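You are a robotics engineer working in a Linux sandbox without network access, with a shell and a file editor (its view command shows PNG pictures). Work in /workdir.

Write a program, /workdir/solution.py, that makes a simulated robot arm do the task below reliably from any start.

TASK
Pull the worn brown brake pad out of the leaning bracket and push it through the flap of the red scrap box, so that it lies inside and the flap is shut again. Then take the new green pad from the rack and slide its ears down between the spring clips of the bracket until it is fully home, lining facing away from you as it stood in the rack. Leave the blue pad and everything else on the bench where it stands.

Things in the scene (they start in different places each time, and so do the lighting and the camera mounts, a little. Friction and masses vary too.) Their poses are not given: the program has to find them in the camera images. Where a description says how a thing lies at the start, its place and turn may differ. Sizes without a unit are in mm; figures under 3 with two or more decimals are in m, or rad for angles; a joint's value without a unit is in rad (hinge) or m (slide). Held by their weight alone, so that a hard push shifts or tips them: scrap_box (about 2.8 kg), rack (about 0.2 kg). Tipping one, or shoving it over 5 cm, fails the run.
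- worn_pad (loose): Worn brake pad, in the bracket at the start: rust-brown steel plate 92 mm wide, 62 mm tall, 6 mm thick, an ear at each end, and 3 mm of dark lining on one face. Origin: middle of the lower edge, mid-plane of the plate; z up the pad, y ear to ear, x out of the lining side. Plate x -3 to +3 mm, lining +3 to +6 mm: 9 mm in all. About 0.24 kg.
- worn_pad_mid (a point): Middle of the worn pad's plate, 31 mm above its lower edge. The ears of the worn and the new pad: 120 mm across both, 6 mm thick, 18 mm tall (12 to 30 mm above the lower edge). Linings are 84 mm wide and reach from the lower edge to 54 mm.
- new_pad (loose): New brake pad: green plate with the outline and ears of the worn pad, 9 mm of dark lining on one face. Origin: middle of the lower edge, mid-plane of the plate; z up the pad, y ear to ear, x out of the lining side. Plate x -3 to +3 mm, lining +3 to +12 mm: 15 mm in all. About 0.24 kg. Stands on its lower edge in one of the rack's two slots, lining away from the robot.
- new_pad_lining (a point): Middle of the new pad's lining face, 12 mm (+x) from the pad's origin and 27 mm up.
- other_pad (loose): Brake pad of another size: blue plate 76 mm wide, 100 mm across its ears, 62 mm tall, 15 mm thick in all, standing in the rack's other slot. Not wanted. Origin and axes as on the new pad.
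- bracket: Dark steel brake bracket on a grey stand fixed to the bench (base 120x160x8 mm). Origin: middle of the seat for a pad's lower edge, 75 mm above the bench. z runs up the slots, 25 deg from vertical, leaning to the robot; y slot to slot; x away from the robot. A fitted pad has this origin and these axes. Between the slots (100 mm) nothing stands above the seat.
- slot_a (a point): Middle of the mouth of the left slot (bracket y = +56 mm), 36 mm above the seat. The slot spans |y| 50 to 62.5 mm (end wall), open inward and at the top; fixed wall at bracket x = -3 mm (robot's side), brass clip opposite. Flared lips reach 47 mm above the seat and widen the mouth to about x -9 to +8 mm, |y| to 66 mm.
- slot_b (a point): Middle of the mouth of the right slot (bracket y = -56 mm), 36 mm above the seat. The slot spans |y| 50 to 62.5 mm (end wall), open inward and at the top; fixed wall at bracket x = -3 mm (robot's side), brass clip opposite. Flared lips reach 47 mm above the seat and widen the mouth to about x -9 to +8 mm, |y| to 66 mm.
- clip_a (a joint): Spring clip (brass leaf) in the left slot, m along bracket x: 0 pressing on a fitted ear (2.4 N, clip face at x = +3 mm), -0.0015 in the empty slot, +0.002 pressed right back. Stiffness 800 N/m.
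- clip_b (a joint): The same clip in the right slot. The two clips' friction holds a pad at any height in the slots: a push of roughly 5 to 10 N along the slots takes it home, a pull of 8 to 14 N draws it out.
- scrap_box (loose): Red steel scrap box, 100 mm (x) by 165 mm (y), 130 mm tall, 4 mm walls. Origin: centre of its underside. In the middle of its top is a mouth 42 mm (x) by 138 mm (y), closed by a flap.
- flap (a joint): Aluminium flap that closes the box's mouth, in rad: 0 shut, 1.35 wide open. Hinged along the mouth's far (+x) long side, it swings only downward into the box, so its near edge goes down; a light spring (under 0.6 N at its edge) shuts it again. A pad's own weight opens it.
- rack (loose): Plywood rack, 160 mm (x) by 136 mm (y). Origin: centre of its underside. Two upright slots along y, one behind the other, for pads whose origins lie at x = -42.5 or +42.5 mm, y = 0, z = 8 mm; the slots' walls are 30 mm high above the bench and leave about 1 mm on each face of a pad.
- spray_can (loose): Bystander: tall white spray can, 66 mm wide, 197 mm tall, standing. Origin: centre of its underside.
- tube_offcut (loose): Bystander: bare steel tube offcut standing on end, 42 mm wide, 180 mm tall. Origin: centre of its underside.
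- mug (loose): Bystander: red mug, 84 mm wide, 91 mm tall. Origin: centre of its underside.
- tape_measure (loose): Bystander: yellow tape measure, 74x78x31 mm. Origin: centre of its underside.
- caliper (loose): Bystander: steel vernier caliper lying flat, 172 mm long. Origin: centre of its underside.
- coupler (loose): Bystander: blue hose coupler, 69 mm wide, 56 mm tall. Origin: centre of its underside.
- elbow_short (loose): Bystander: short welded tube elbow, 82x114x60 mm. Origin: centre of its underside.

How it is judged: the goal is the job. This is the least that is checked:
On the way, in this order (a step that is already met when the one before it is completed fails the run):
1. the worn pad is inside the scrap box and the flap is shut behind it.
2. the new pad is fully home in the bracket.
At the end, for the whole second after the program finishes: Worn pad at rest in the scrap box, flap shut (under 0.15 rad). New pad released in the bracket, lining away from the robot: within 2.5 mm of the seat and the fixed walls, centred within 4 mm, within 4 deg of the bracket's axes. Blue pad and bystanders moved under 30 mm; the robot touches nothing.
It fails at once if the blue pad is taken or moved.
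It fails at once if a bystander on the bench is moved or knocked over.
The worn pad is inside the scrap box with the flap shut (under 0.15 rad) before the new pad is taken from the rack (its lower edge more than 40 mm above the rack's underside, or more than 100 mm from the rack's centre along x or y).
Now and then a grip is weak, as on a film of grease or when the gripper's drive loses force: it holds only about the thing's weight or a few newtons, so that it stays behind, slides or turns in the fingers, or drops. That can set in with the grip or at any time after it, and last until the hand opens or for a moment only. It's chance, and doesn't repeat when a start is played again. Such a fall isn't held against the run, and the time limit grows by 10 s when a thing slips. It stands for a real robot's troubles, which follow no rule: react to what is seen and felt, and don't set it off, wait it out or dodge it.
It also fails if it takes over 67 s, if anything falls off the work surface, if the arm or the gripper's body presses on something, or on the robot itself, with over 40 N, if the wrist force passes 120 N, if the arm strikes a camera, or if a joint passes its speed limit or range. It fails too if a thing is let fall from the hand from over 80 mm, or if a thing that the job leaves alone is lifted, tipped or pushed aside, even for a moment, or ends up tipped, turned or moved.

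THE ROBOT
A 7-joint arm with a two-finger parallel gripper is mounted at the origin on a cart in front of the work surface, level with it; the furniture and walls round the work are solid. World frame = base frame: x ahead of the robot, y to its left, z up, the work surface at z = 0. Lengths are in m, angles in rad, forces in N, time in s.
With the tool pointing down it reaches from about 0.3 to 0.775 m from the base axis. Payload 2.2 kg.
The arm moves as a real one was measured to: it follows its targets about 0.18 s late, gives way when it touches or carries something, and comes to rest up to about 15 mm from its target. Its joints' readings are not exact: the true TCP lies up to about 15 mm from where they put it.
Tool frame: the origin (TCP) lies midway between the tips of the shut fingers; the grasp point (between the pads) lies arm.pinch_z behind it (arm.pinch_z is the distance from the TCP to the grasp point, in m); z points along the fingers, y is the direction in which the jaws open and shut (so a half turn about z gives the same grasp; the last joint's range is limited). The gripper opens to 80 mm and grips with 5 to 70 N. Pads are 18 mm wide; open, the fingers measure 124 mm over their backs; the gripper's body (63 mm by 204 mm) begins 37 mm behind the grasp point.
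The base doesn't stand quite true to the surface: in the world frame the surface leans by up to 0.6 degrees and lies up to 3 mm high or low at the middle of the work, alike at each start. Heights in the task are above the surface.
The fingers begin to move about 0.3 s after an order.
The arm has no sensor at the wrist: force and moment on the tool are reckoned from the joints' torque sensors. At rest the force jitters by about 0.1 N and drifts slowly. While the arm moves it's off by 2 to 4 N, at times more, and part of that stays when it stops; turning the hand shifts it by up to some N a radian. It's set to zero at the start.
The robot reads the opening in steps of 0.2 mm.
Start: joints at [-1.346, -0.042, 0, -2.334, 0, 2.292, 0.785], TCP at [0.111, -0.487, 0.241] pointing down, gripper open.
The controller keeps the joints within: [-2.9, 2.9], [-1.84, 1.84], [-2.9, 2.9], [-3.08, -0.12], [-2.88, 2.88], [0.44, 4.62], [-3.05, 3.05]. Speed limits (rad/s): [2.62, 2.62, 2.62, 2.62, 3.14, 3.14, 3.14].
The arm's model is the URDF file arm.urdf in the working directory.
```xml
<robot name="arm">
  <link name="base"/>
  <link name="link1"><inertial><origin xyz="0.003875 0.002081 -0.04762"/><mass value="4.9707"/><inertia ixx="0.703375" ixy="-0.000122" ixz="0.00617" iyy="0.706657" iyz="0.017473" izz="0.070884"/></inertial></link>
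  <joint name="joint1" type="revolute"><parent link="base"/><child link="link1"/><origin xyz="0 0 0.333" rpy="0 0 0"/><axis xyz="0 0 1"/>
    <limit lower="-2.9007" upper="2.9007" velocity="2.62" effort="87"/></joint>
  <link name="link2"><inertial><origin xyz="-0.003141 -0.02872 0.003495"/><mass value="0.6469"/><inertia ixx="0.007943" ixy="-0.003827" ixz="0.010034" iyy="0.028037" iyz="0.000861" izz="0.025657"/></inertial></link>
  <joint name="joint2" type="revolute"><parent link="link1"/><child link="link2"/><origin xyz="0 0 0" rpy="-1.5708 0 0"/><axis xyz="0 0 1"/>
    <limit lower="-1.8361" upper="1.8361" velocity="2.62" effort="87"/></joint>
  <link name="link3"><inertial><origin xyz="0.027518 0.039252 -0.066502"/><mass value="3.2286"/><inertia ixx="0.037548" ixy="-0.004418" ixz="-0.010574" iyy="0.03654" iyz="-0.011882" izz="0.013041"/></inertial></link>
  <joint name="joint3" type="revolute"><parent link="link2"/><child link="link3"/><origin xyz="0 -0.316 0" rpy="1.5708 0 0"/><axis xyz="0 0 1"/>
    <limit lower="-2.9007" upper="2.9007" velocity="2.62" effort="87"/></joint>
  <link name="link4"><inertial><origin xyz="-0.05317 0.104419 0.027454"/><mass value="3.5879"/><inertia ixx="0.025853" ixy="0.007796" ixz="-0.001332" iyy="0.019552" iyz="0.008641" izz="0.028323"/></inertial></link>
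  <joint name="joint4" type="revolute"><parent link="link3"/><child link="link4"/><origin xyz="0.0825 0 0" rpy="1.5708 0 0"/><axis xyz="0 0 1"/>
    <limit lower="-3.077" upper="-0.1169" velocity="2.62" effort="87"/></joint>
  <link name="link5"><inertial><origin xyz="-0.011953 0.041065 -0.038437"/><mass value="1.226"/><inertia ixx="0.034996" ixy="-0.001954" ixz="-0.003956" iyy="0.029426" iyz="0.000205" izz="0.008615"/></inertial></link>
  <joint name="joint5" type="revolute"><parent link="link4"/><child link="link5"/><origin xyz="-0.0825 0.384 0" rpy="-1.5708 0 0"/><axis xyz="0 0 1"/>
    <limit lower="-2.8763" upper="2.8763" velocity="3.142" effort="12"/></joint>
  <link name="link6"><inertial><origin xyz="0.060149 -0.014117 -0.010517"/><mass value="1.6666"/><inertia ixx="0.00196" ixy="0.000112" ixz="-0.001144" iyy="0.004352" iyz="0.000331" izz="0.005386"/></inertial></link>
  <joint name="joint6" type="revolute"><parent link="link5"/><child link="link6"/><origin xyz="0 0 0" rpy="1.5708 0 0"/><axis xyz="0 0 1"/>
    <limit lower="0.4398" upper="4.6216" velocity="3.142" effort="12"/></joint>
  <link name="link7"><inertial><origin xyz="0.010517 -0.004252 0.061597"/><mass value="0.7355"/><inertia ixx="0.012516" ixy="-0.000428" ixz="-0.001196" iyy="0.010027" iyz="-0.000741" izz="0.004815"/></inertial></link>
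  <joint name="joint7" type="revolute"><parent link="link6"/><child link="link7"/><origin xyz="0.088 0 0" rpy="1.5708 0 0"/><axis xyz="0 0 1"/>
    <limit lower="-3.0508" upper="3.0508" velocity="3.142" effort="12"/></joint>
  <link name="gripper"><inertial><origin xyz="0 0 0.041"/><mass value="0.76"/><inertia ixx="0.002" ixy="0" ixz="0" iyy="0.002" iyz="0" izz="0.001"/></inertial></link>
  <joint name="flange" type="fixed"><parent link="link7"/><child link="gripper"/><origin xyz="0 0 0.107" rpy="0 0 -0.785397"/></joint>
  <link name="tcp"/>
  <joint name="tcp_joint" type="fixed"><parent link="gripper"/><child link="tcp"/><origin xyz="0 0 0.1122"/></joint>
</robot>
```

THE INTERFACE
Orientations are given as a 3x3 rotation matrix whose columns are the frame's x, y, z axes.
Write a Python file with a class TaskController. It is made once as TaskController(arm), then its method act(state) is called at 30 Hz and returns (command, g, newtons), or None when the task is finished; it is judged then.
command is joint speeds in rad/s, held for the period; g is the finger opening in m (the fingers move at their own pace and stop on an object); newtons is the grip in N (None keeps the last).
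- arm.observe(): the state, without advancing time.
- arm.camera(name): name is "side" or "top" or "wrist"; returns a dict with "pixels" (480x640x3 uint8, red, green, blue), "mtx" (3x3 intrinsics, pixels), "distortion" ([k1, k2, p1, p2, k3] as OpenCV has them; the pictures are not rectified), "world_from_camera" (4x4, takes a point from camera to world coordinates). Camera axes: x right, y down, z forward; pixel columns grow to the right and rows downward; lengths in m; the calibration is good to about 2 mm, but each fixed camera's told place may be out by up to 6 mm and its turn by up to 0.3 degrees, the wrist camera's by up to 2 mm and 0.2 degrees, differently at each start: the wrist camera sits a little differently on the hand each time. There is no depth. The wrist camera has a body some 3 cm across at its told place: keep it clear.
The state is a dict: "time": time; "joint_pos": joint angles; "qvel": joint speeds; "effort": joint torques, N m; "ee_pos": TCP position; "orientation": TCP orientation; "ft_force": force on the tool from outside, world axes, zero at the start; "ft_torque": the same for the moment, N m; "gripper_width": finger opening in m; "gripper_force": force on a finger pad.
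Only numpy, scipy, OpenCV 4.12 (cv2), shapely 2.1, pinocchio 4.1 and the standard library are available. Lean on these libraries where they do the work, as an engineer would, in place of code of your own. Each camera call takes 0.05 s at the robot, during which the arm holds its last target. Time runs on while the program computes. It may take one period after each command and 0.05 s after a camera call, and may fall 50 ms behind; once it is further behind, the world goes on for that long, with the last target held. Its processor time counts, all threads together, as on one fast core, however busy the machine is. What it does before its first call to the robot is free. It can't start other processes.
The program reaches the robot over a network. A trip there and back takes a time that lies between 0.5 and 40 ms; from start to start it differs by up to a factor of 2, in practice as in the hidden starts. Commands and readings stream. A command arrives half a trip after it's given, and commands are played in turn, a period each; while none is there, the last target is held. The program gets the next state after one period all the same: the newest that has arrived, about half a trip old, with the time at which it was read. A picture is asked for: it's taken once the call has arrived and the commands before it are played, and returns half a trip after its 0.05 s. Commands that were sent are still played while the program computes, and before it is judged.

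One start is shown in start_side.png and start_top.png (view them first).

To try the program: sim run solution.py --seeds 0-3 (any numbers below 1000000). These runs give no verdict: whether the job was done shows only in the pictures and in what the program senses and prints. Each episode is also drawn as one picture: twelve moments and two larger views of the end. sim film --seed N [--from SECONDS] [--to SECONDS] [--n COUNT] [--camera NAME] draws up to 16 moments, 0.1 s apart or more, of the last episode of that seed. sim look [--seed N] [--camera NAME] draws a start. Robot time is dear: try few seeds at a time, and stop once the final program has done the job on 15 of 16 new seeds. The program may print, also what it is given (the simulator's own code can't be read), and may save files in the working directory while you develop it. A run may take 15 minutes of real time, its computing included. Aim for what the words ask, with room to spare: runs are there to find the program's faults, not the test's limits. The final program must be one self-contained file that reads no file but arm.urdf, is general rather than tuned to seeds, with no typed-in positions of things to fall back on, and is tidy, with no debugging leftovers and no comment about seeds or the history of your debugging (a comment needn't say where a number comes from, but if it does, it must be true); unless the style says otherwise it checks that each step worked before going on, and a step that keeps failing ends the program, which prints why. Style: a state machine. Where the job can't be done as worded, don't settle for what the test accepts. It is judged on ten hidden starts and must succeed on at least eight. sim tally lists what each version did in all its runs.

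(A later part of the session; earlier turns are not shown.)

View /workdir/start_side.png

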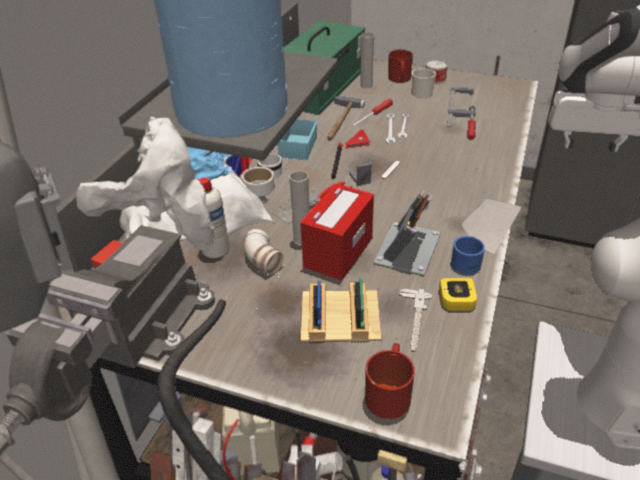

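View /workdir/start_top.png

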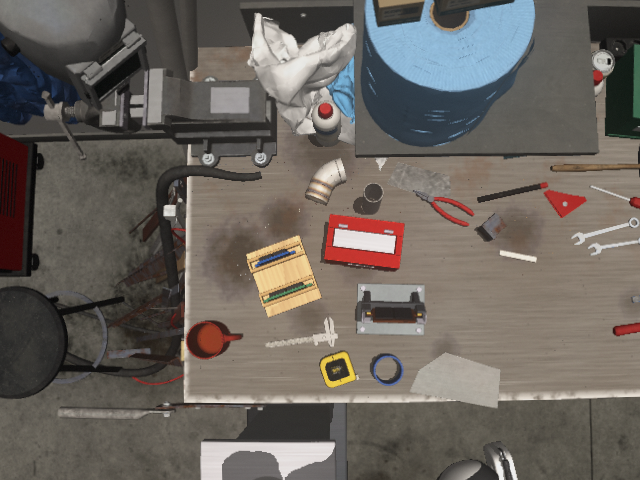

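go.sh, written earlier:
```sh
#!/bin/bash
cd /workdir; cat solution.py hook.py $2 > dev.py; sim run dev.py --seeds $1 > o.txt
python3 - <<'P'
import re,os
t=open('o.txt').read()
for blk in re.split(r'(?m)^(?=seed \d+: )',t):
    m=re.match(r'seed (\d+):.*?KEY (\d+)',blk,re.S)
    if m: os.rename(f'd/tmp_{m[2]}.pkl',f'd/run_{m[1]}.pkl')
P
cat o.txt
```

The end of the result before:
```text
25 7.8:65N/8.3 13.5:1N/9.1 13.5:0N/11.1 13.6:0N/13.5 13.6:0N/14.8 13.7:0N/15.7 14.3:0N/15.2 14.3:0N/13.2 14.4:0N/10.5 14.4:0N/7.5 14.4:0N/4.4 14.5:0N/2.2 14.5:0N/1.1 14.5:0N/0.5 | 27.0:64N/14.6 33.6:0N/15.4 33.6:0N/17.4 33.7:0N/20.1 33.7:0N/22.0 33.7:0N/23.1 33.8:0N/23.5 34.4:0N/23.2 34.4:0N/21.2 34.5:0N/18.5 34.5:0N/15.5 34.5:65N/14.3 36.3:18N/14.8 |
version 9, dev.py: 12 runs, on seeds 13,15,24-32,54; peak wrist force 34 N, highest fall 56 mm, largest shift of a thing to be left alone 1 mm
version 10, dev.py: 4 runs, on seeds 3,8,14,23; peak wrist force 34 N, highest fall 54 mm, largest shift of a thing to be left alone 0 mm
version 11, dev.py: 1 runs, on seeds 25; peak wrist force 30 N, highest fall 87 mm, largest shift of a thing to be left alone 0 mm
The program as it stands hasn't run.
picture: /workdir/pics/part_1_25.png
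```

```bash
cd /workdir; cat > fa.py <<'E'

_T2=TaskController
class TaskController(_T2):
    n=0;m=0
    def stroke(s,axis,length,speed,mf):
        if s.held is NEW and mf==14 and not s.n:
            s.n=1
            yield from _T2.stroke(s,axis,.008,speed,mf)
            print('   INJECT drop new');s.opening=.04;yield from s.wait(.8)
            yield from s.move(pose(p=-.045*axis)@s.goal);s.opening=0;yield from s.wait(1.)
            return 0.
        if s.held is WORN and length==.041 and not s.m:
            s.m=1
            yield from _T2.stroke(s,axis,.01,speed,mf)
            print('   INJECT lose worn');s.opening=.03;yield from s.wait(.6)
            yield from _T2.stroke(s,axis,.031,speed,mf);s.opening=0;yield from s.wait(.8)
            return .041
        return (yield from _T2.stroke(s,axis,length,speed,mf))
E
./go.sh 26,8 fa.py >/dev/null; cat o.txt
```

```text
seed 26: ran (54.0 s, 0.78 s of it while the program computed)
  peaks (forces smoothed over 0.04 s; joint_speed as a share of its limit): {'wrist_N': 5.42, 'joint_speed': 0.56}
  printed:
    [  0.0 s] survey
          Grasp(side=1, roll=np.float64(-0.16956780757574735), along=0.0, height=0.033)
          Grasp(side=1, roll=np.float64(-0.16956780757574735), along=0.0, height=0.047)
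    [  0.9 s] learn_seat
          fit 4.2 worn pad n=1 a=0.98 [ 12.5 -11.4   2.1] [-0.  -0.3  0.6]
          fit 5.6 worn pad n=1 a=0.99 [-0.7  1.8 -0.1] [-0.1 -0.4  0.2]
    [  5.6 s] pull_worn
          fit 7.6 worn pad n=1 a=0.98 [-0.6  0.9 -0. ] [ 0.  0. -0.]
          fit 8.6 worn pad n=1 a=0.98 [-0. -0. -0.] [-0.1  0.1 -0. ]
       INJECT lose worn
    [ 12.6 s] sight_worn
          fit 13.7 worn pad n=1 a=0.98 [ 0.9 -1.8  0.1] [ 0.1 -0.4 -0.2]
          fit 15.0 worn pad n=1 a=0.99 [-0.9  2.3 -0.1] [-0.2  0.1  0.2]
    [ 15.0 s] pull_worn
          fit 17.1 worn pad n=1 a=0.96 [-0.6  1.   0. ] [ 0.2  0.  -0. ]
          fit 18.1 worn pad n=1 a=0.98 [-0.  -0.1 -0.1] [ 0.   0.1 -0. ]
          fit 19.1 worn pad n=1 a=0.95 [-0.2 -0.4  0.3] [-0.5  0.7  0. ]
    [ 19.1 s] carry_worn
          fit 22.0 worn pad n=1 a=0.97 [0.  0.  0.1] [-0.2  0.1 -0. ]
          fit 22.0 scrap box n=1 a=1.00 [ 12.6 -17.2   6.6] [-1.3 -0.3  1.2]
    [ 22.0 s] post_worn
          fit 23.9 scrap box n=1 a=1.00 [-0.1  2.7 -0.4] [-0.2 -0.   0.1]
    [ 25.1 s] letting go 71 mm above the box's floor
    [ 25.1 s] leave_box
    [ 27.6 s] check_box
    [ 27.9 s] lift_new
          fit 31.1 new pad n=1 a=1.00 [ 14.5 -13.    6.4] [-0.4 -0.9  1. ]
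          fit 32.7 new pad n=1 a=0.98 [-1.6 -0.9 -1.2] [ 0.   0.  -0.2]
          fit 34.9 new pad n=1 a=0.88 [-0.5  1.4  0.3] [-0.   0.   0.1]
          fit 35.4 new pad n=1 a=0.90 [0.  0.  0.2] [-0.2  0.2  0. ]
    [ 37.2 s] lift_new
          fit 38.7 new pad n=1 a=1.00 [1.5 0.6 0.8] [-0.3 -0.1  0. ]
          fit 40.2 new pad n=1 a=0.98 [-1.4 -0.6 -0.9] [ 0.1  0.1 -0.1]
          fit 42.4 new pad n=1 a=0.89 [-0.4  1.5  0.8] [-0.1  0.   0.1]
          fit 42.9 new pad n=1 a=0.90 [0.  0.  0.2] [-0.2  0.1  0. ]
    [ 43.6 s] insert_new
          fit 47.4 new pad n=1 a=0.89 [-0.   0.   0.2] [-0.1  0.1  0. ]
       INJECT drop new
    [ 50.2 s] find_fallen
    [ 50.2 s] the new pad has dropped out of the fingers
    [ 51.6 s] check_seat
          fit 52.6 new pad n=1 a=0.51 [16.6 -2.4 -3.8] [-0.1  7.7  0.1]
    [ 52.6 s] stopped: the new pad is not in the bracket
    KEY 1496518900
seed 8: ran (46.35 s, 0.87 s of it while the program computed)
  peaks (forces smoothed over 0.04 s; joint_speed as a share of its limit): {'wrist_N': 4.82, 'joint_speed': 0.55}
  printed:
    [  0.0 s] survey
          Grasp(side=1, roll=np.float64(-0.3490658503988659), along=0.028, height=0.033)
          Grasp(side=1, roll=np.float64(-0.3490658503988659), along=0.0, height=0.047)
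    [  1.0 s] learn_seat
          fit 4.3 worn pad n=1 a=0.98 [ 6.4 -1.3  1.7] [ 0.4 -0.3  2. ]
          fit 5.6 worn pad n=1 a=1.00 [-2.   1.6  0.5] [ 0.3 -0.3 -0. ]
    [  5.6 s] pull_worn
          fit 7.8 worn pad n=1 a=0.97 [-0.8  0.9  0.9] [ 0.4 -0.   0. ]
          fit 8.3 worn pad n=1 a=0.97 [0.  0.  0.1] [-0.1  0.1 -0. ]
       INJECT lose worn
    [ 12.3 s] sight_worn
          fit 13.3 worn pad n=1 a=0.97 [ 2.6 -0.   0.3] [ 0.1 -0.5 -0.2]
          fit 14.8 worn pad n=1 a=0.99 [-3.3  1.3  0.3] [0.2 0.2 0.1]
    [ 14.8 s] pull_worn
          fit 16.8 worn pad n=1 a=0.98 [-0.8  0.4  0.4] [ 0.2  0.  -0. ]
          fit 17.3 worn pad n=1 a=0.98 [-0.  -0.1  0.1] [-0.2  0.1 -0. ]
          fit 18.3 worn pad n=1 a=0.89 [-0.3 -0.4  0.4] [-0.6  0.8  0.1]
    [ 18.3 s] carry_worn
          fit 21.5 worn pad n=1 a=0.92 [-0.  -0.1  0. ] [-0.3  0.2  0. ]
          fit 21.5 scrap box n=1 a=1.00 [  4.7 -12.1   6. ] [-0.7 -0.1  1.1]
    [ 21.5 s] post_worn
          fit 23.5 scrap box n=1 a=0.98 [-0.4  0.4  0. ] [-0.2 -0.   0.1]
    [ 24.8 s] letting go 73 mm above the box's floor
    [ 24.8 s] leave_box
    [ 27.3 s] check_box
    [ 27.5 s] lift_new
          fit 30.4 new pad n=1 a=1.00 [10.   0.3  6.6] [-0.7 -0.9  2.6]
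          fit 31.9 new pad n=1 a=0.98 [-0.7 -0.5 -0.1] [-0.1  0.1 -0.3]
          fit 34.1 new pad n=1 a=0.92 [-1.   1.6 -0.1] [0.1 0.  0. ]
          fit 34.6 new pad n=1 a=0.92 [ 0.   0.  -0.1] [0.2 0.  0. ]
    [ 35.3 s] insert_new
          fit 39.7 new pad n=1 a=0.90 [-0.2 -0.5  0.5] [-0.6  0.3  0. ]
       INJECT drop new
    [ 42.6 s] find_fallen
    [ 42.6 s] the new pad has dropped out of the fingers
    [ 44.0 s] check_seat
          fit 45.0 new pad n=1 a=0.00 [ 0.  0. -0.] [ 0.  0. -0.]
    [ 45.0 s] stopped: the new pad is not in the bracket
    KEY 515762541
seed 8 drawn, picture: /workdir/pics/film_129_8.png
seed 26 drawn, picture: /workdir/pics/film_129_26.png
2 run
```

```bash
cd /workdir; python3 show.py 26 47 54; cp m.png m1.png; python3 show.py 8 39 46; python3 -c "
import cv2,numpy as np
cv2.imwrite('m.png',np.hstack([cv2.imread('m1.png')[:,:760],cv2.imread('m.png')[:,:760]]))"
```

View /workdir/m.png

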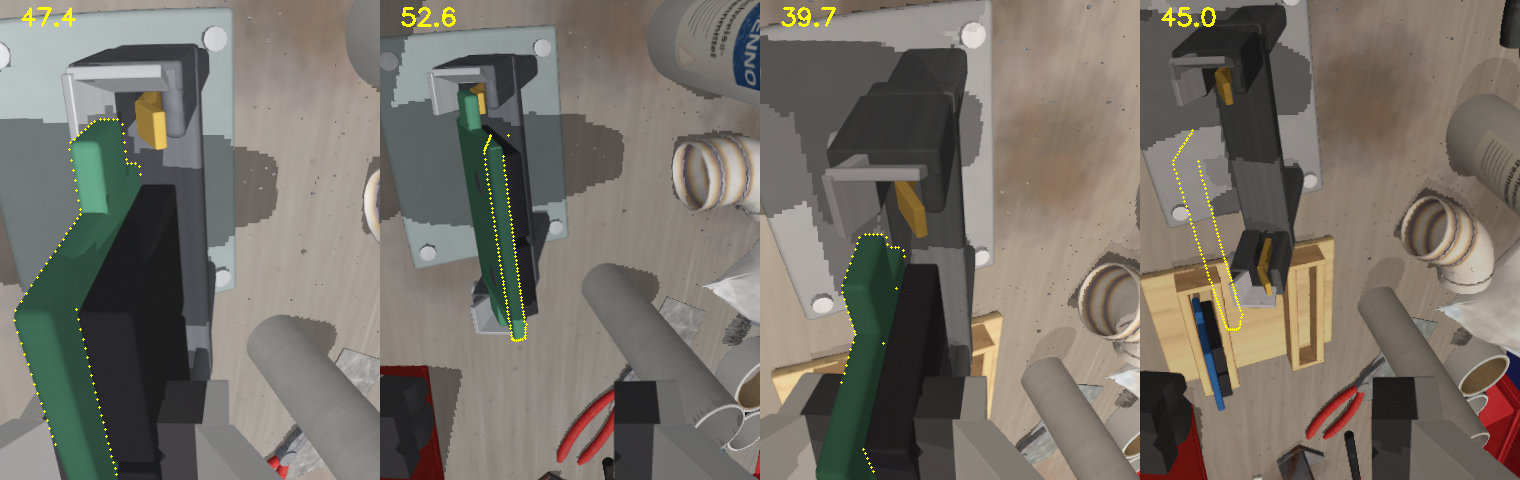

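```bash
cd /workdir; cat > fa.py <<'E'

_T2=TaskController
class TaskController(_T2):
    n=0;m=0
    def stroke(s,axis,length,speed,mf):
        if s.held is NEW and mf==14 and not s.n:
            s.n=1
            yield from _T2.stroke(s,axis,.029,speed,mf)
            print('   INJECT drop new');s.opening=.04;yield from s.wait(.8)
            yield from s.move(pose(p=-.045*axis)@s.goal);s.opening=0;yield from s.wait(1.)
            return 0.
        return (yield from _T2.stroke(s,axis,length,speed,mf))
E
./go.sh 26 fa.py >/dev/null; tail -22 o.txt; head -2 o.txt
```

```text
          fit 21.7 new pad n=1 a=1.00 [ 14.5 -13.    6.4] [-0.3 -0.9  1. ]
          fit 23.3 new pad n=1 a=0.97 [-1.6 -0.9 -1.2] [-0.  -0.  -0.2]
          fit 25.4 new pad n=1 a=0.88 [-0.5  1.4  0.3] [0.1 0.1 0.1]
          fit 25.9 new pad n=1 a=0.90 [0.  0.  0.3] [-0.2  0.2  0. ]
    [ 26.6 s] insert_new
          fit 30.4 new pad n=1 a=0.90 [-0.  -0.   0.3] [-0.3  0.1  0. ]
       INJECT drop new
    [ 33.8 s] find_fallen
    [ 33.8 s] the new pad has dropped out of the fingers
    [ 35.2 s] check_seat
          fit 36.3 new pad n=1 a=0.98 [ 0.2 -1.1 -5.9] [ 0.6 -0.7 -0.2]
    [ 36.3 s] the new pad is off the worn one's place by [ 0.1 -1.2 14.1] mm and [ 0.6 -0.7 -0.2] degrees
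    [ 36.3 s] press_home
          fit 37.7 new pad n=1 a=0.99 [ 0.1  0.6 -0.2] [-0.2  0.4  0.2]
          fit 40.6 new pad n=1 a=0.94 [-0.3  1.1  0.7] [-0.5 -0.1  0. ]
    [ 44.4 s] check_seat
          fit 45.7 new pad n=1 a=0.98 [ 0.2 -1.2 -0.4] [ 0.2 -0.7 -0.1]
    [ 45.7 s] the new pad is off the worn one's place by [ 0.  -1.3  0.2] mm and [ 0.2 -0.7 -0.1] degrees
    [ 45.7 s] done: the worn pad is in the box and the new pad is home
    KEY 1496518900
seed 26 drawn, picture: /workdir/pics/film_130_26.png
1 run
seed 26: ran (47.02 s, 0.82 s of it while the program computed)
  peaks (forces smoothed over 0.04 s; joint_speed as a share of its limit): {'wrist_N': 32.9, 'joint_speed': 0.56}
```

```bash
cd /workdir; awk 'length>120{print FILENAME": "FNR": "length}' solution.py; python3 -m pyflakes solution.py 2>&1 | head; python3 - <<'E'
import re,ast
s=open('solution.py').read()
names={n.name for n in ast.walk(ast.parse(s)) if isinstance(n,(ast.FunctionDef,ast.ClassDef))}|set(re.findall(r'\b[A-Z][A-Z_]{2,}\b',s))|set(re.findall(r'self\.(\w+)',s))
print([n for n in names if len(re.findall(r'\b'+n+r'\b',s))<2])
E
grep -n -i "seed\|debug\|todo" solution.py
```

```text
solution.py: 253: 122
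solution.py: 271: 123
solution.py: 273: 126
solution.py: 388: 122
solution.py: 402: 127
solution.py: 541: 122
solution.py: 692: 122
solution.py: 778: 123
solution.py: 883: 127
['act', 'INTER_LINEAR', 'BORDER_CONSTANT', 'BORDER_REPLICATE', 'MORPH_TOPHAT', 'LOCAL_WORLD_ALIGNED']
```

```bash
cd /workdir; cat > e.py <<'E'
exec(open('ed.py').read())
rep('''    layers = [(brown(im) * reddish(im), [(1, 0, 0, .008, .092), (-.5, .018, 0, .012, .092), (-.5, -.014, 0, .012, .092)]),
              (dark(im), [(.5, .018, 0, .016, .084)])]
''','''    top_edge = [(1, 0, 0, .008, .092), (-.5, .018, 0, .012, .092), (-.5, -.014, 0, .012, .092)]
    layers = [(brown(im) * reddish(im), top_edge), (dark(im), [(.5, .018, 0, .016, .084)])]
''')
rep('''    inside, rim, outside = (
        sample(grey, view.project(np.insert(centres[:, None] + r * spokes, 2, height, axis=2))) for r in (.015, .02, .025))
''','''    inside, rim, outside = (sample(grey, view.project(np.insert(centres[:, None] + r * spokes, 2, height, axis=2)))
                            for r in (.015, .02, .025))
''')
rep('''    score -= sample(reddish(view.rgb), view.project(np.insert(centres[:, None], 2, height, axis=2)))[:, 0]     # the can's cap
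''','''    can_cap = sample(reddish(view.rgb), view.project(np.insert(centres[:, None], 2, height, axis=2)))[:, 0]
    score -= can_cap
''')
rep('''            x = solve(np.einsum("nij,nik->jk", J, J) / len(P) + np.eye(6), J.mean(0).T @ steps[score.mean(1).argmax(), 0])
''','''            best = steps[score.mean(1).argmax(), 0]
            x = solve(np.einsum("nij,nik->jk", J, J) / len(P) + np.eye(6), J.mean(0).T @ best)
''')
rep('''    mouth = apply(box, list(itertools.product(np.linspace(-.014, .014, 8), np.linspace(-.055, .055, 22), [BOX_HEIGHT - .005])))
''','''    grid = itertools.product(np.linspace(-.014, .014, 8), np.linspace(-.055, .055, 22), [BOX_HEIGHT - .005])
    mouth = apply(box, list(grid))
''')
rep('''    excesses = [np.c_[norm(P[:, :2] - centre, axis=1) - radius, P[:, 2] - height] for centre, radius, height in cylinders]
''','''    excesses = [np.c_[norm(P[:, :2] - centre, axis=1) - radius, P[:, 2] - top] for centre, radius, top in cylinders]
''')
rep('''halfway, halfway, 10) - halfway      # against sagging on the way''','''halfway, halfway, 10) - halfway      # keeps the height midway''')
rep('''            guesses += [hand @ pinch @ pose(rot("y", turn)) @ inv(pinch) @ self.in_hand for turn in (.25, -.25, .55, -.55)]
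''','''            guesses += [hand @ pinch @ pose(rot("y", turn)) @ inv(pinch) @ self.in_hand
                        for turn in (.25, -.25, .55, -.55)]
''')
rep('''        self.new_grasp = self.choose_grasp(NEW, easy_roll(self.bracket), (1, -1), (.033, .039, .045), [self.new_at] + in_slots)
''','''        self.new_grasp = self.choose_grasp(NEW, easy_roll(self.bracket), (1, -1), (.033, .039, .045),
                                           [self.new_at] + in_slots)
''')
save()
E
python3 e.py; awk 'length>120{print FNR": "length}' solution.py; sim run solution.py --seeds 100-107 | tee v1.txt | grep -v "s\] \(survey\|learn_seat\|carry_worn\|post_worn\|leave_box\|check_box\|check_seat\)$\|printed"
```

```text
seed 100: ran (38.35 s, 0.74 s of it while the program computed)
  peaks (forces smoothed over 0.04 s; joint_speed as a share of its limit): {'wrist_N': 31.58, 'joint_speed': 0.56}
    [  5.6 s] pull_worn
    [ 16.3 s] letting go 72 mm above the box's floor
    [ 19.0 s] lift_new
    [ 27.2 s] insert_new
    [ 37.0 s] the new pad is off the worn one's place by [ 0.4 -0.7  0.4] mm and [ 0.1 -0.6 -0.1] degrees
    [ 37.0 s] done: the worn pad is in the box and the new pad is home
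seed 101: ran (39.82 s, 0.78 s of it while the program computed)
  peaks (forces smoothed over 0.04 s; joint_speed as a share of its limit): {'wrist_N': 26.28, 'joint_speed': 0.56}
    [  6.7 s] pull_worn
    [ 17.5 s] letting go 74 mm above the box's floor
    [ 20.2 s] lift_new
    [ 28.0 s] insert_new
    [ 38.5 s] the new pad is off the worn one's place by [-0.8 -0.9 -0.4] mm and [-0.8  0.1  0.3] degrees
    [ 38.5 s] done: the worn pad is in the box and the new pad is home
seed 102: ran (38.46 s, 0.81 s of it while the program computed)
  peaks (forces smoothed over 0.04 s; joint_speed as a share of its limit): {'wrist_N': 32.86, 'joint_speed': 0.55}
    [  5.6 s] pull_worn
    [ 16.3 s] letting go 72 mm above the box's floor
    [ 19.0 s] lift_new
    [ 27.3 s] insert_new
    [ 37.1 s] the new pad is off the worn one's place by [ 0.3 -0.2  0.1] mm and [ 0.2 -1.  -0.1] degrees
    [ 37.1 s] done: the worn pad is in the box and the new pad is home
seed 103: ran (40.37 s, 0.8 s of it while the program computed)
  peaks (forces smoothed over 0.04 s; joint_speed as a share of its limit): {'wrist_N': 24.13, 'joint_speed': 0.55}
    [  6.9 s] pull_worn
    [ 17.4 s] letting go 72 mm above the box's floor
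    [ 20.1 s] lift_new
    [ 27.9 s] insert_new
    [ 31.8 s] the new pad has slid 4 mm in the fingers
    [ 39.0 s] the new pad is off the worn one's place by [-1.3 -1.6 -1. ] mm and [-0.2  0.1  0.2] degrees
    [ 39.0 s] done: the worn pad is in the box and the new pad is home
seed 104: ran (38.33 s, 0.81 s of it while the program computed)
  peaks (forces smoothed over 0.04 s; joint_speed as a share of its limit): {'wrist_N': 32.32, 'joint_speed': 0.52}
    [  5.6 s] pull_worn
    [ 16.5 s] letting go 71 mm above the box's floor
    [ 19.2 s] lift_new
    [ 27.1 s] insert_new
    [ 37.0 s] the new pad is off the worn one's place by [ 0.3 -0.4 -0.5] mm and [-0.  -0.8 -0. ] degrees
    [ 37.0 s] done: the worn pad is in the box and the new pad is home
seed 105: ran (38.51 s, 0.76 s of it while the program computed)
  peaks (forces smoothed over 0.04 s; joint_speed as a share of its limit): {'wrist_N': 32.26, 'joint_speed': 0.56}
    [  5.6 s] pull_worn
    [ 16.2 s] letting go 72 mm above the box's floor
    [ 18.9 s] lift_new
    [ 27.2 s] insert_new
    [ 37.1 s] the new pad is off the worn one's place by [-0.1 -1.3  0.5] mm and [ 0.5 -0.6 -0.2] degrees
    [ 37.1 s] done: the worn pad is in the box and the new pad is home
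seed 106: ran (37.93 s, 0.73 s of it while the program computed)
  peaks (forces smoothed over 0.04 s; joint_speed as a share of its limit): {'wrist_N': 33.13, 'joint_speed': 0.55}
    [  5.5 s] pull_worn
    [ 15.8 s] letting go 72 mm above the box's floor
    [ 18.5 s] lift_new
    [ 26.7 s] insert_new
    [ 36.6 s] the new pad is off the worn one's place by [ 0.4 -0.6  0.3] mm and [ 0.1 -0.7 -0.1] degrees
    [ 36.6 s] done: the worn pad is in the box and the new pad is home
seed 107: ran (39.21 s, 0.78 s of it while the program computed)
  peaks (forces smoothed over 0.04 s; joint_speed as a share of its limit): {'wrist_N': 26.0, 'joint_speed': 0.55}
    [  6.8 s] pull_worn
    [ 17.1 s] letting go 72 mm above the box's floor
    [ 19.8 s] lift_new
    [ 27.4 s] insert_new
    [ 37.9 s] the new pad is off the worn one's place by [-0.4 -0.7 -0.1] mm and [-0.1  0.4  0.1] degrees
    [ 37.9 s] done: the worn pad is in the box and the new pad is home
seed 100 drawn, picture: /workdir/pics/film_138_100.png
seed 101 drawn, picture: /workdir/pics/film_138_101.png
seed 102 drawn, picture: /workdir/pics/film_138_102.png
seed 103 drawn, picture: /workdir/pics/film_138_103.png
seed 104 drawn, picture: /workdir/pics/film_138_104.png
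seed 105 drawn, picture: /workdir/pics/film_138_105.png
seed 106 drawn, picture: /workdir/pics/film_138_106.png
seed 107 drawn, picture: /workdir/pics/film_138_107.png
8 run
```

```bash
cd /workdir; sim run solution.py --seeds 108-115 | tee v2.txt | grep -v "s\] \(survey\|learn_seat\|carry_worn\|post_worn\|leave_box\|check_box\|check_seat\)$\|printed"; sim tally | tail -3
```

```text
seed 108: ran (37.47 s, 0.76 s of it while the program computed)
  peaks (forces smoothed over 0.04 s; joint_speed as a share of its limit): {'wrist_N': 32.59, 'joint_speed': 0.52}
    [  5.6 s] pull_worn
    [ 15.7 s] letting go 72 mm above the box's floor
    [ 18.4 s] lift_new
    [ 26.3 s] insert_new
    [ 36.1 s] the new pad is off the worn one's place by [ 0.4  0.3 -0.1] mm and [ 0.1 -0.9 -0.1] degrees
    [ 36.1 s] done: the worn pad is in the box and the new pad is home
seed 109: ran (38.78 s, 0.75 s of it while the program computed)
  peaks (forces smoothed over 0.04 s; joint_speed as a share of its limit): {'wrist_N': 29.16, 'joint_speed': 0.56}
    [  6.4 s] pull_worn
    [ 17.0 s] letting go 71 mm above the box's floor
    [ 19.7 s] lift_new
    [ 27.5 s] insert_new
    [ 37.4 s] the new pad is off the worn one's place by [ 0.1 -0.3  0.1] mm and [-0.5 -0.3  0.2] degrees
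    [ 37.4 s] done: the worn pad is in the box and the new pad is home
seed 110: ran (38.82 s, 0.76 s of it while the program computed)
  peaks (forces smoothed over 0.04 s; joint_speed as a share of its limit): {'wrist_N': 27.74, 'joint_speed': 0.56}
    [  6.6 s] pull_worn
    [ 17.1 s] letting go 73 mm above the box's floor
    [ 19.8 s] lift_new
    [ 27.8 s] insert_new
    [ 37.5 s] the new pad is off the worn one's place by [-0.4 -0.8 -0.5] mm and [-0.9 -0.4  0.2] degrees
    [ 37.5 s] done: the worn pad is in the box and the new pad is home
seed 111: stopped at 32.53 s: the arm or the gripper's body pressed on something with over 40 N (gripper body/arm wrist3 on roll_shelf_c0) (32.53 s, 0.91 s of it while the program computed)
  peaks (forces smoothed over 0.04 s; joint_speed as a share of its limit): {'wrist_N': 37.49, 'joint_speed': 0.56}
    [  6.8 s] sight_worn
    [ 10.7 s] pull_worn
    [ 20.6 s] letting go 73 mm above the box's floor
    [ 23.4 s] lift_new
    [ 31.9 s] insert_new
seed 112: ran (38.13 s, 0.82 s of it while the program computed)
  peaks (forces smoothed over 0.04 s; joint_speed as a share of its limit): {'wrist_N': 31.55, 'joint_speed': 0.54}
    [  5.5 s] pull_worn
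    [ 16.3 s] letting go 72 mm above the box's floor
    [ 19.0 s] lift_new
    [ 26.7 s] insert_new
    [ 36.8 s] the new pad is off the worn one's place by [ 0.1 -0.1 -0.6] mm and [-0.  -0.6 -0. ] degrees
    [ 36.8 s] done: the worn pad is in the box and the new pad is home
seed 113: ran (38.93 s, 0.78 s of it while the program computed)
  peaks (forces smoothed over 0.04 s; joint_speed as a share of its limit): {'wrist_N': 28.93, 'joint_speed': 0.55}
    [  6.3 s] pull_worn
    [ 17.0 s] letting go 72 mm above the box's floor
    [ 19.7 s] lift_new
    [ 27.8 s] insert_new
    [ 37.6 s] the new pad is off the worn one's place by [-0.2 -1.   0.2] mm and [-0.2 -0.6  0.1] degrees
    [ 37.6 s] done: the worn pad is in the box and the new pad is home
seed 114: ran (37.25 s, 0.74 s of it while the program computed)
  peaks (forces smoothed over 0.04 s; joint_speed as a share of its limit): {'wrist_N': 28.32, 'joint_speed': 0.55}
    [  5.6 s] pull_worn
    [ 15.7 s] letting go 73 mm above the box's floor
    [ 18.4 s] lift_new
    [ 26.3 s] insert_new
    [ 35.9 s] the new pad is off the worn one's place by [ 0.2 -0.8  0.3] mm and [ 0.1 -0.5 -0.1] degrees
    [ 35.9 s] done: the worn pad is in the box and the new pad is home
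seed 115: ran (38.43 s, 0.77 s of it while the program computed)
  peaks (forces smoothed over 0.04 s; joint_speed as a share of its limit): {'wrist_N': 27.86, 'joint_speed': 0.56}
    [  6.4 s] pull_worn
    [ 16.1 s] letting go 73 mm above the box's floor
    [ 18.8 s] lift_new
    [ 27.1 s] insert_new
    [ 37.1 s] the new pad is off the worn one's place by [-0.  -0.6  0.1] mm and [-0.5 -0.4  0.1] degrees
    [ 37.1 s] done: the worn pad is in the box and the new pad is home
seed 108 drawn, picture: /workdir/pics/film_146_108.png
seed 109 drawn, picture: /workdir/pics/film_146_109.png
seed 110 drawn, picture: /workdir/pics/film_146_110.png
seed 111 drawn, picture: /workdir/pics/film_146_111.png
seed 112 drawn, picture: /workdir/pics/film_146_112.png
seed 113 drawn, picture: /workdir/pics/film_146_113.png
seed 114 drawn, picture: /workdir/pics/film_146_114.png
seed 115 drawn, picture: /workdir/pics/film_146_115.png
8 run
version 12, dev.py: 2 runs, on seeds 8,26; peak wrist force 5 N, highest fall 150 mm, largest shift of a thing to be left alone 31 mm
version 13, dev.py: 1 runs, on seeds 26; peak wrist force 33 N, highest fall 50 mm, largest shift of a thing to be left alone 0 mm
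version 14, solution.py as it stands: 16 runs, on seeds 100-115; peak wrist force 38 N, highest fall 53 mm, largest shift of a thing to be left alone 1 mm
```

```bash
cd /workdir; python3 - <<'E'
import cv2,glob,numpy as np
for name,seeds in(('ea.png',range(100,108)),('eb.png',range(108,116))):
    ims=[]
    for s in seeds:
        im=cv2.imread(sorted(glob.glob(f'pics/film_1[34][86]_{s}.png'))[-1])[675:].copy()
        cv2.putText(im,str(s),(500,40),0,1.2,(0,255,255),3);ims.append(cv2.resize(im,None,fx=.8,fy=.8,interpolation=cv2.INTER_AREA))
    cv2.imwrite(name,np.vstack([np.hstack(ims[i:i+2]) for i in range(0,8,2)]))
E
sim film --seed 111 --from 27 --to 32.5 --n 8
```

View /workdir/ea.png

View /workdir/eb.png

View /workdir/pics/film_146_111.png

```text
picture: /workdir/pics/part_2_111.png
```

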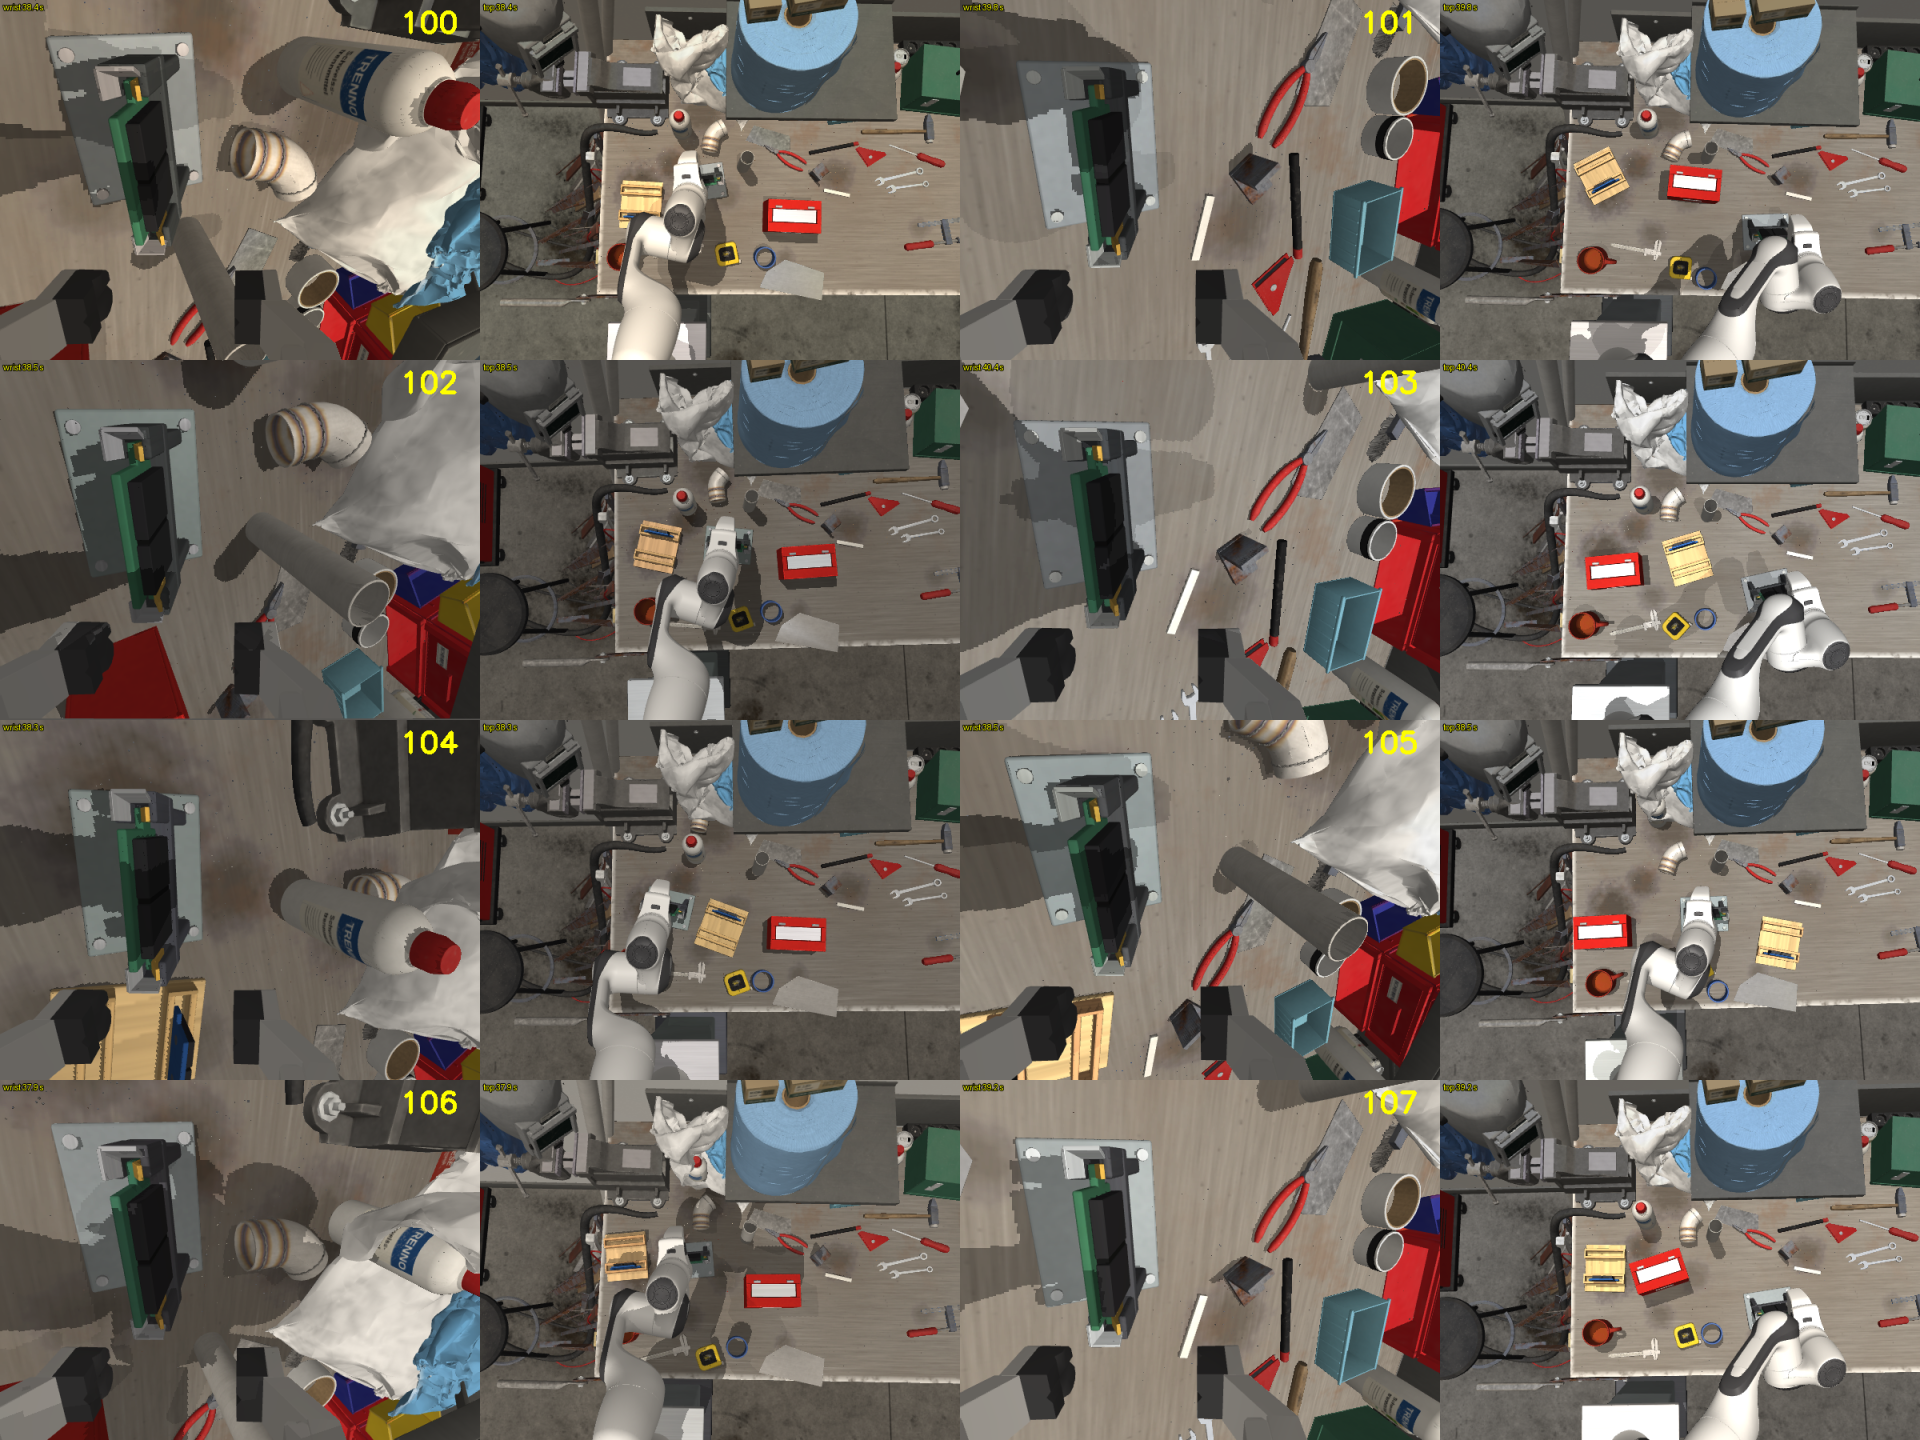

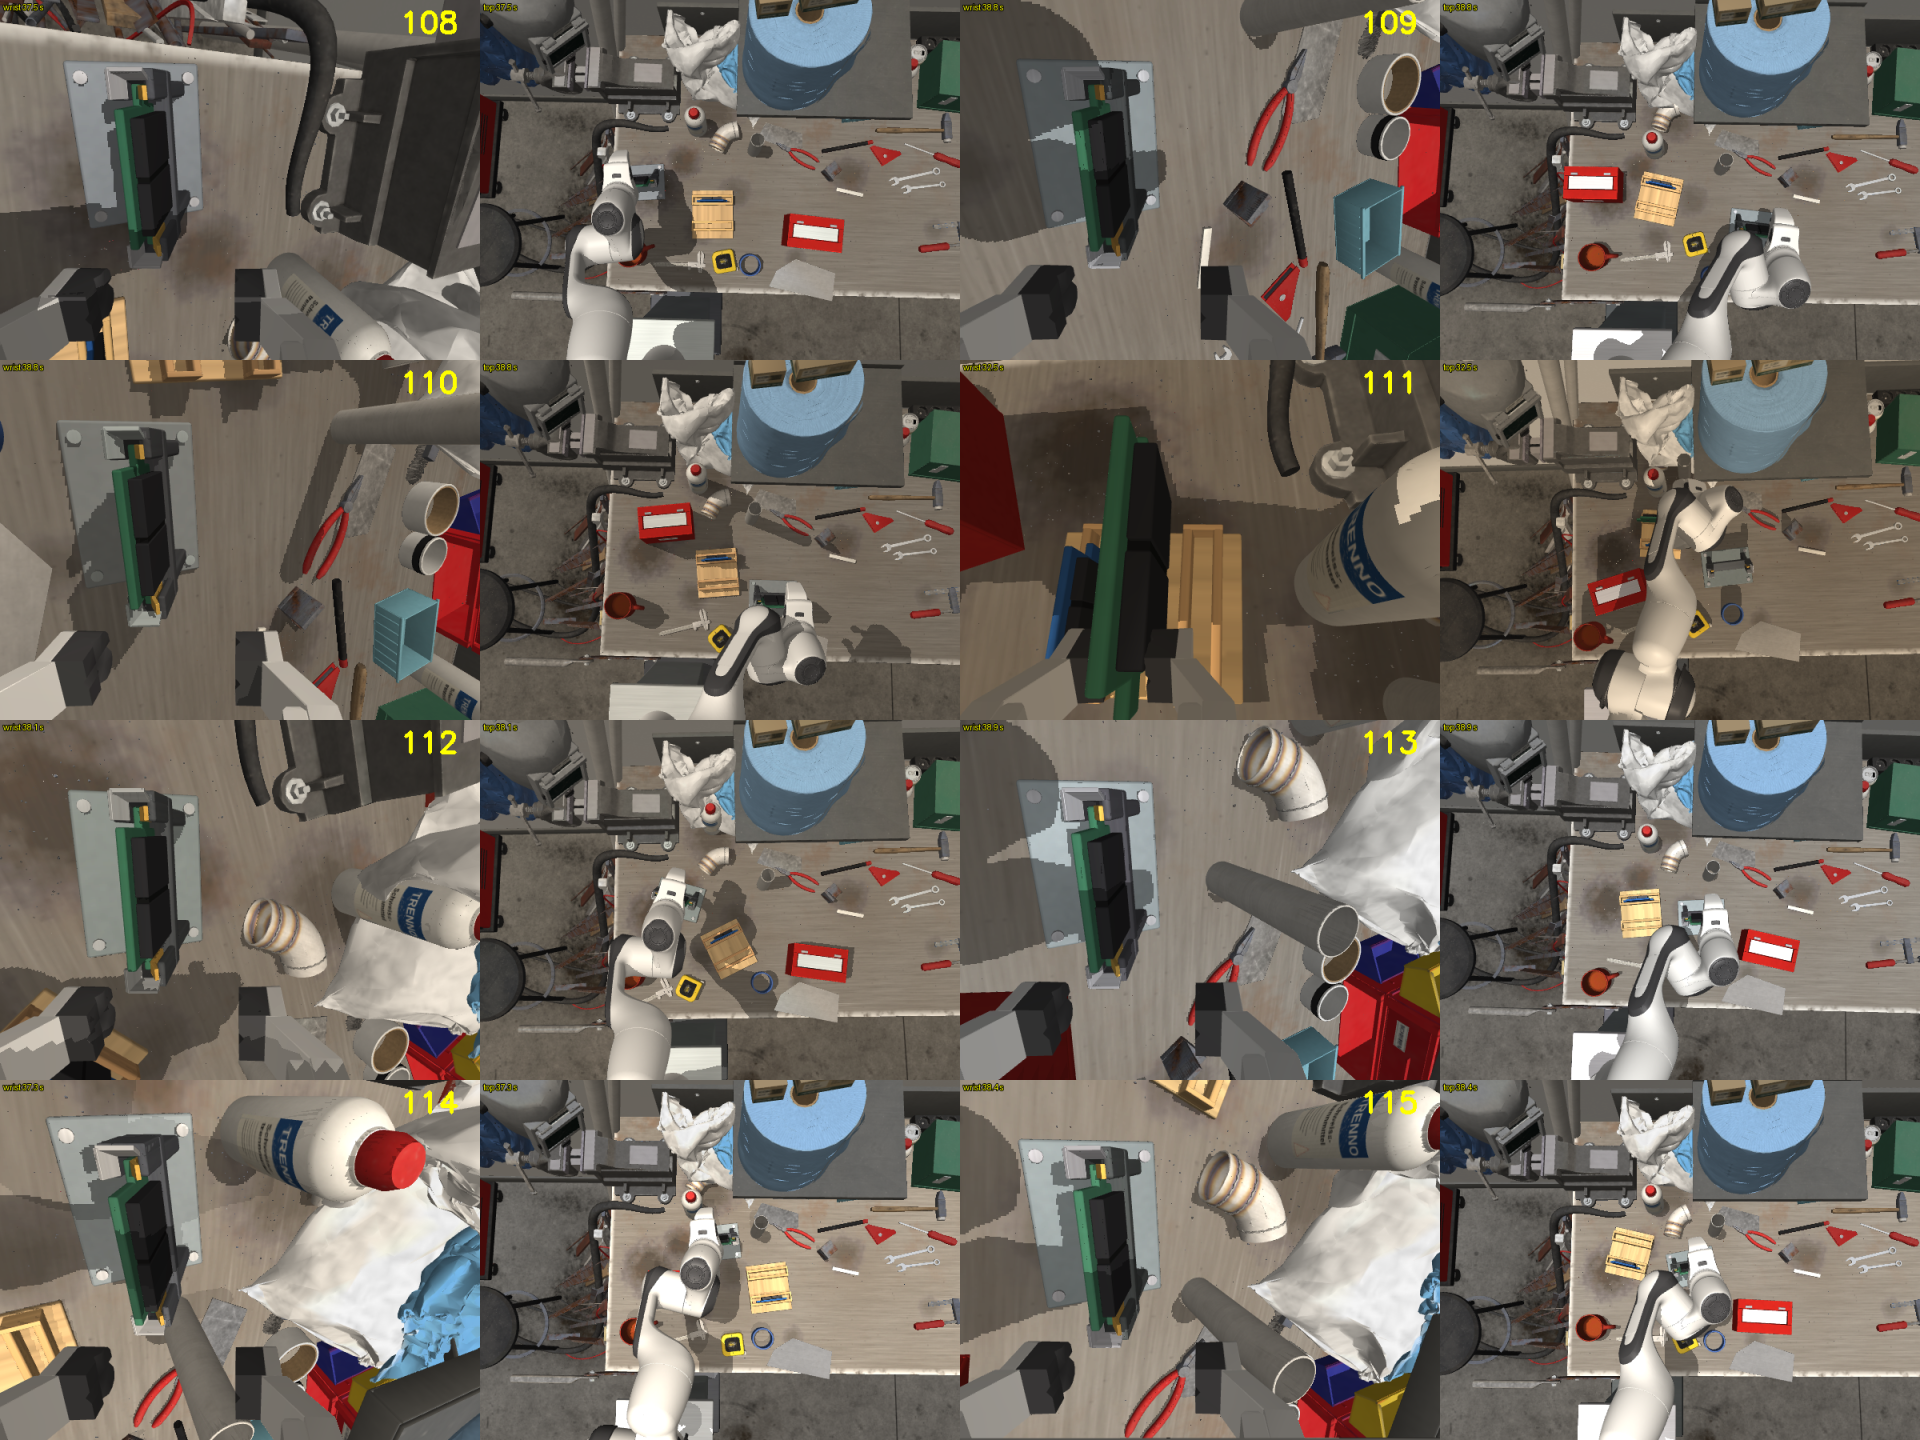

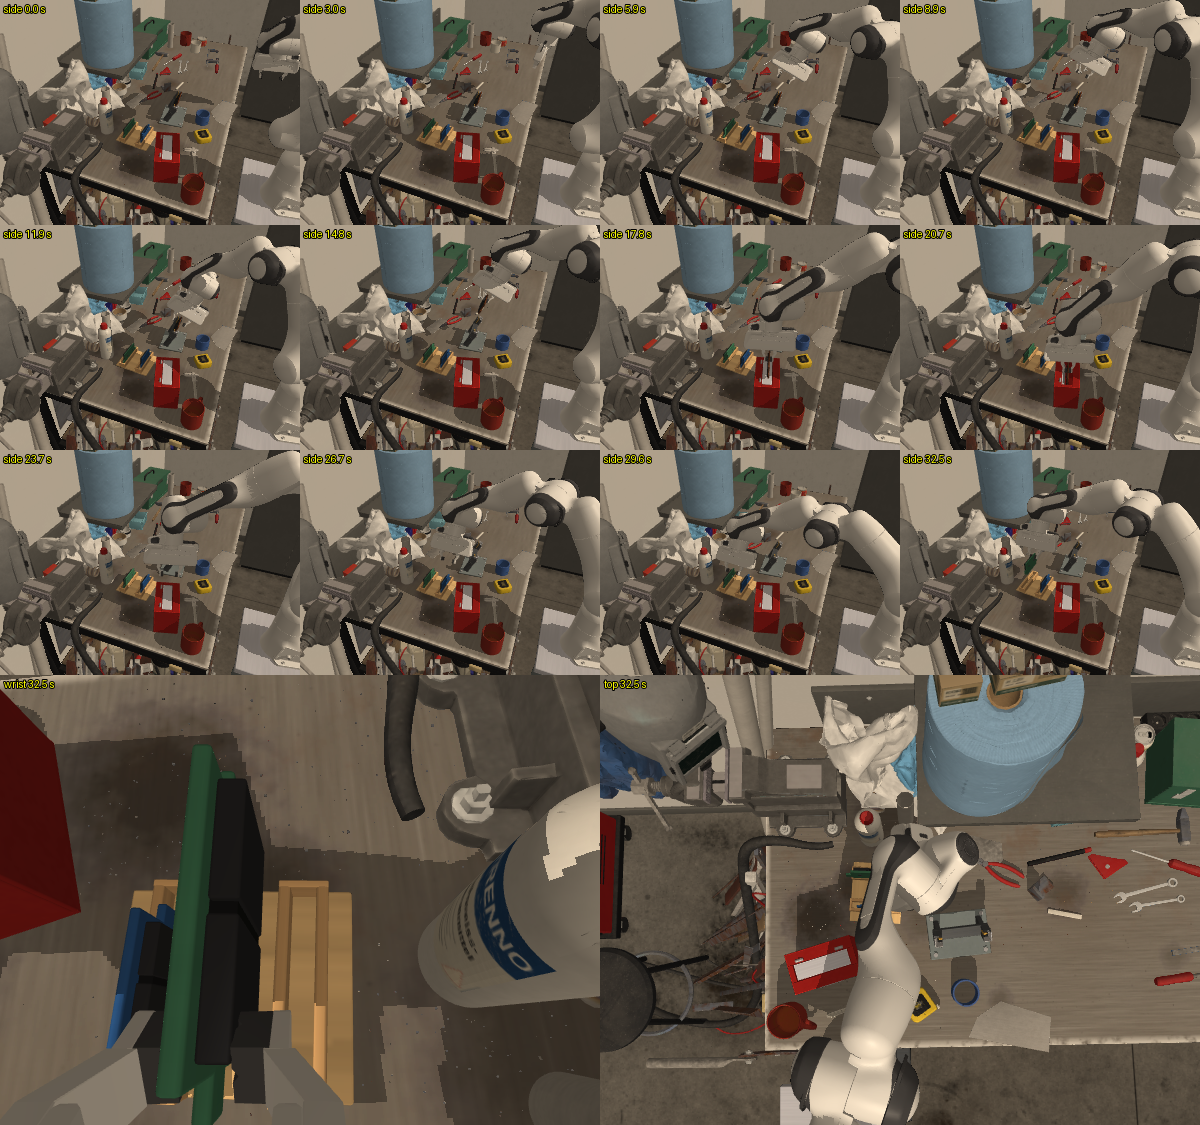

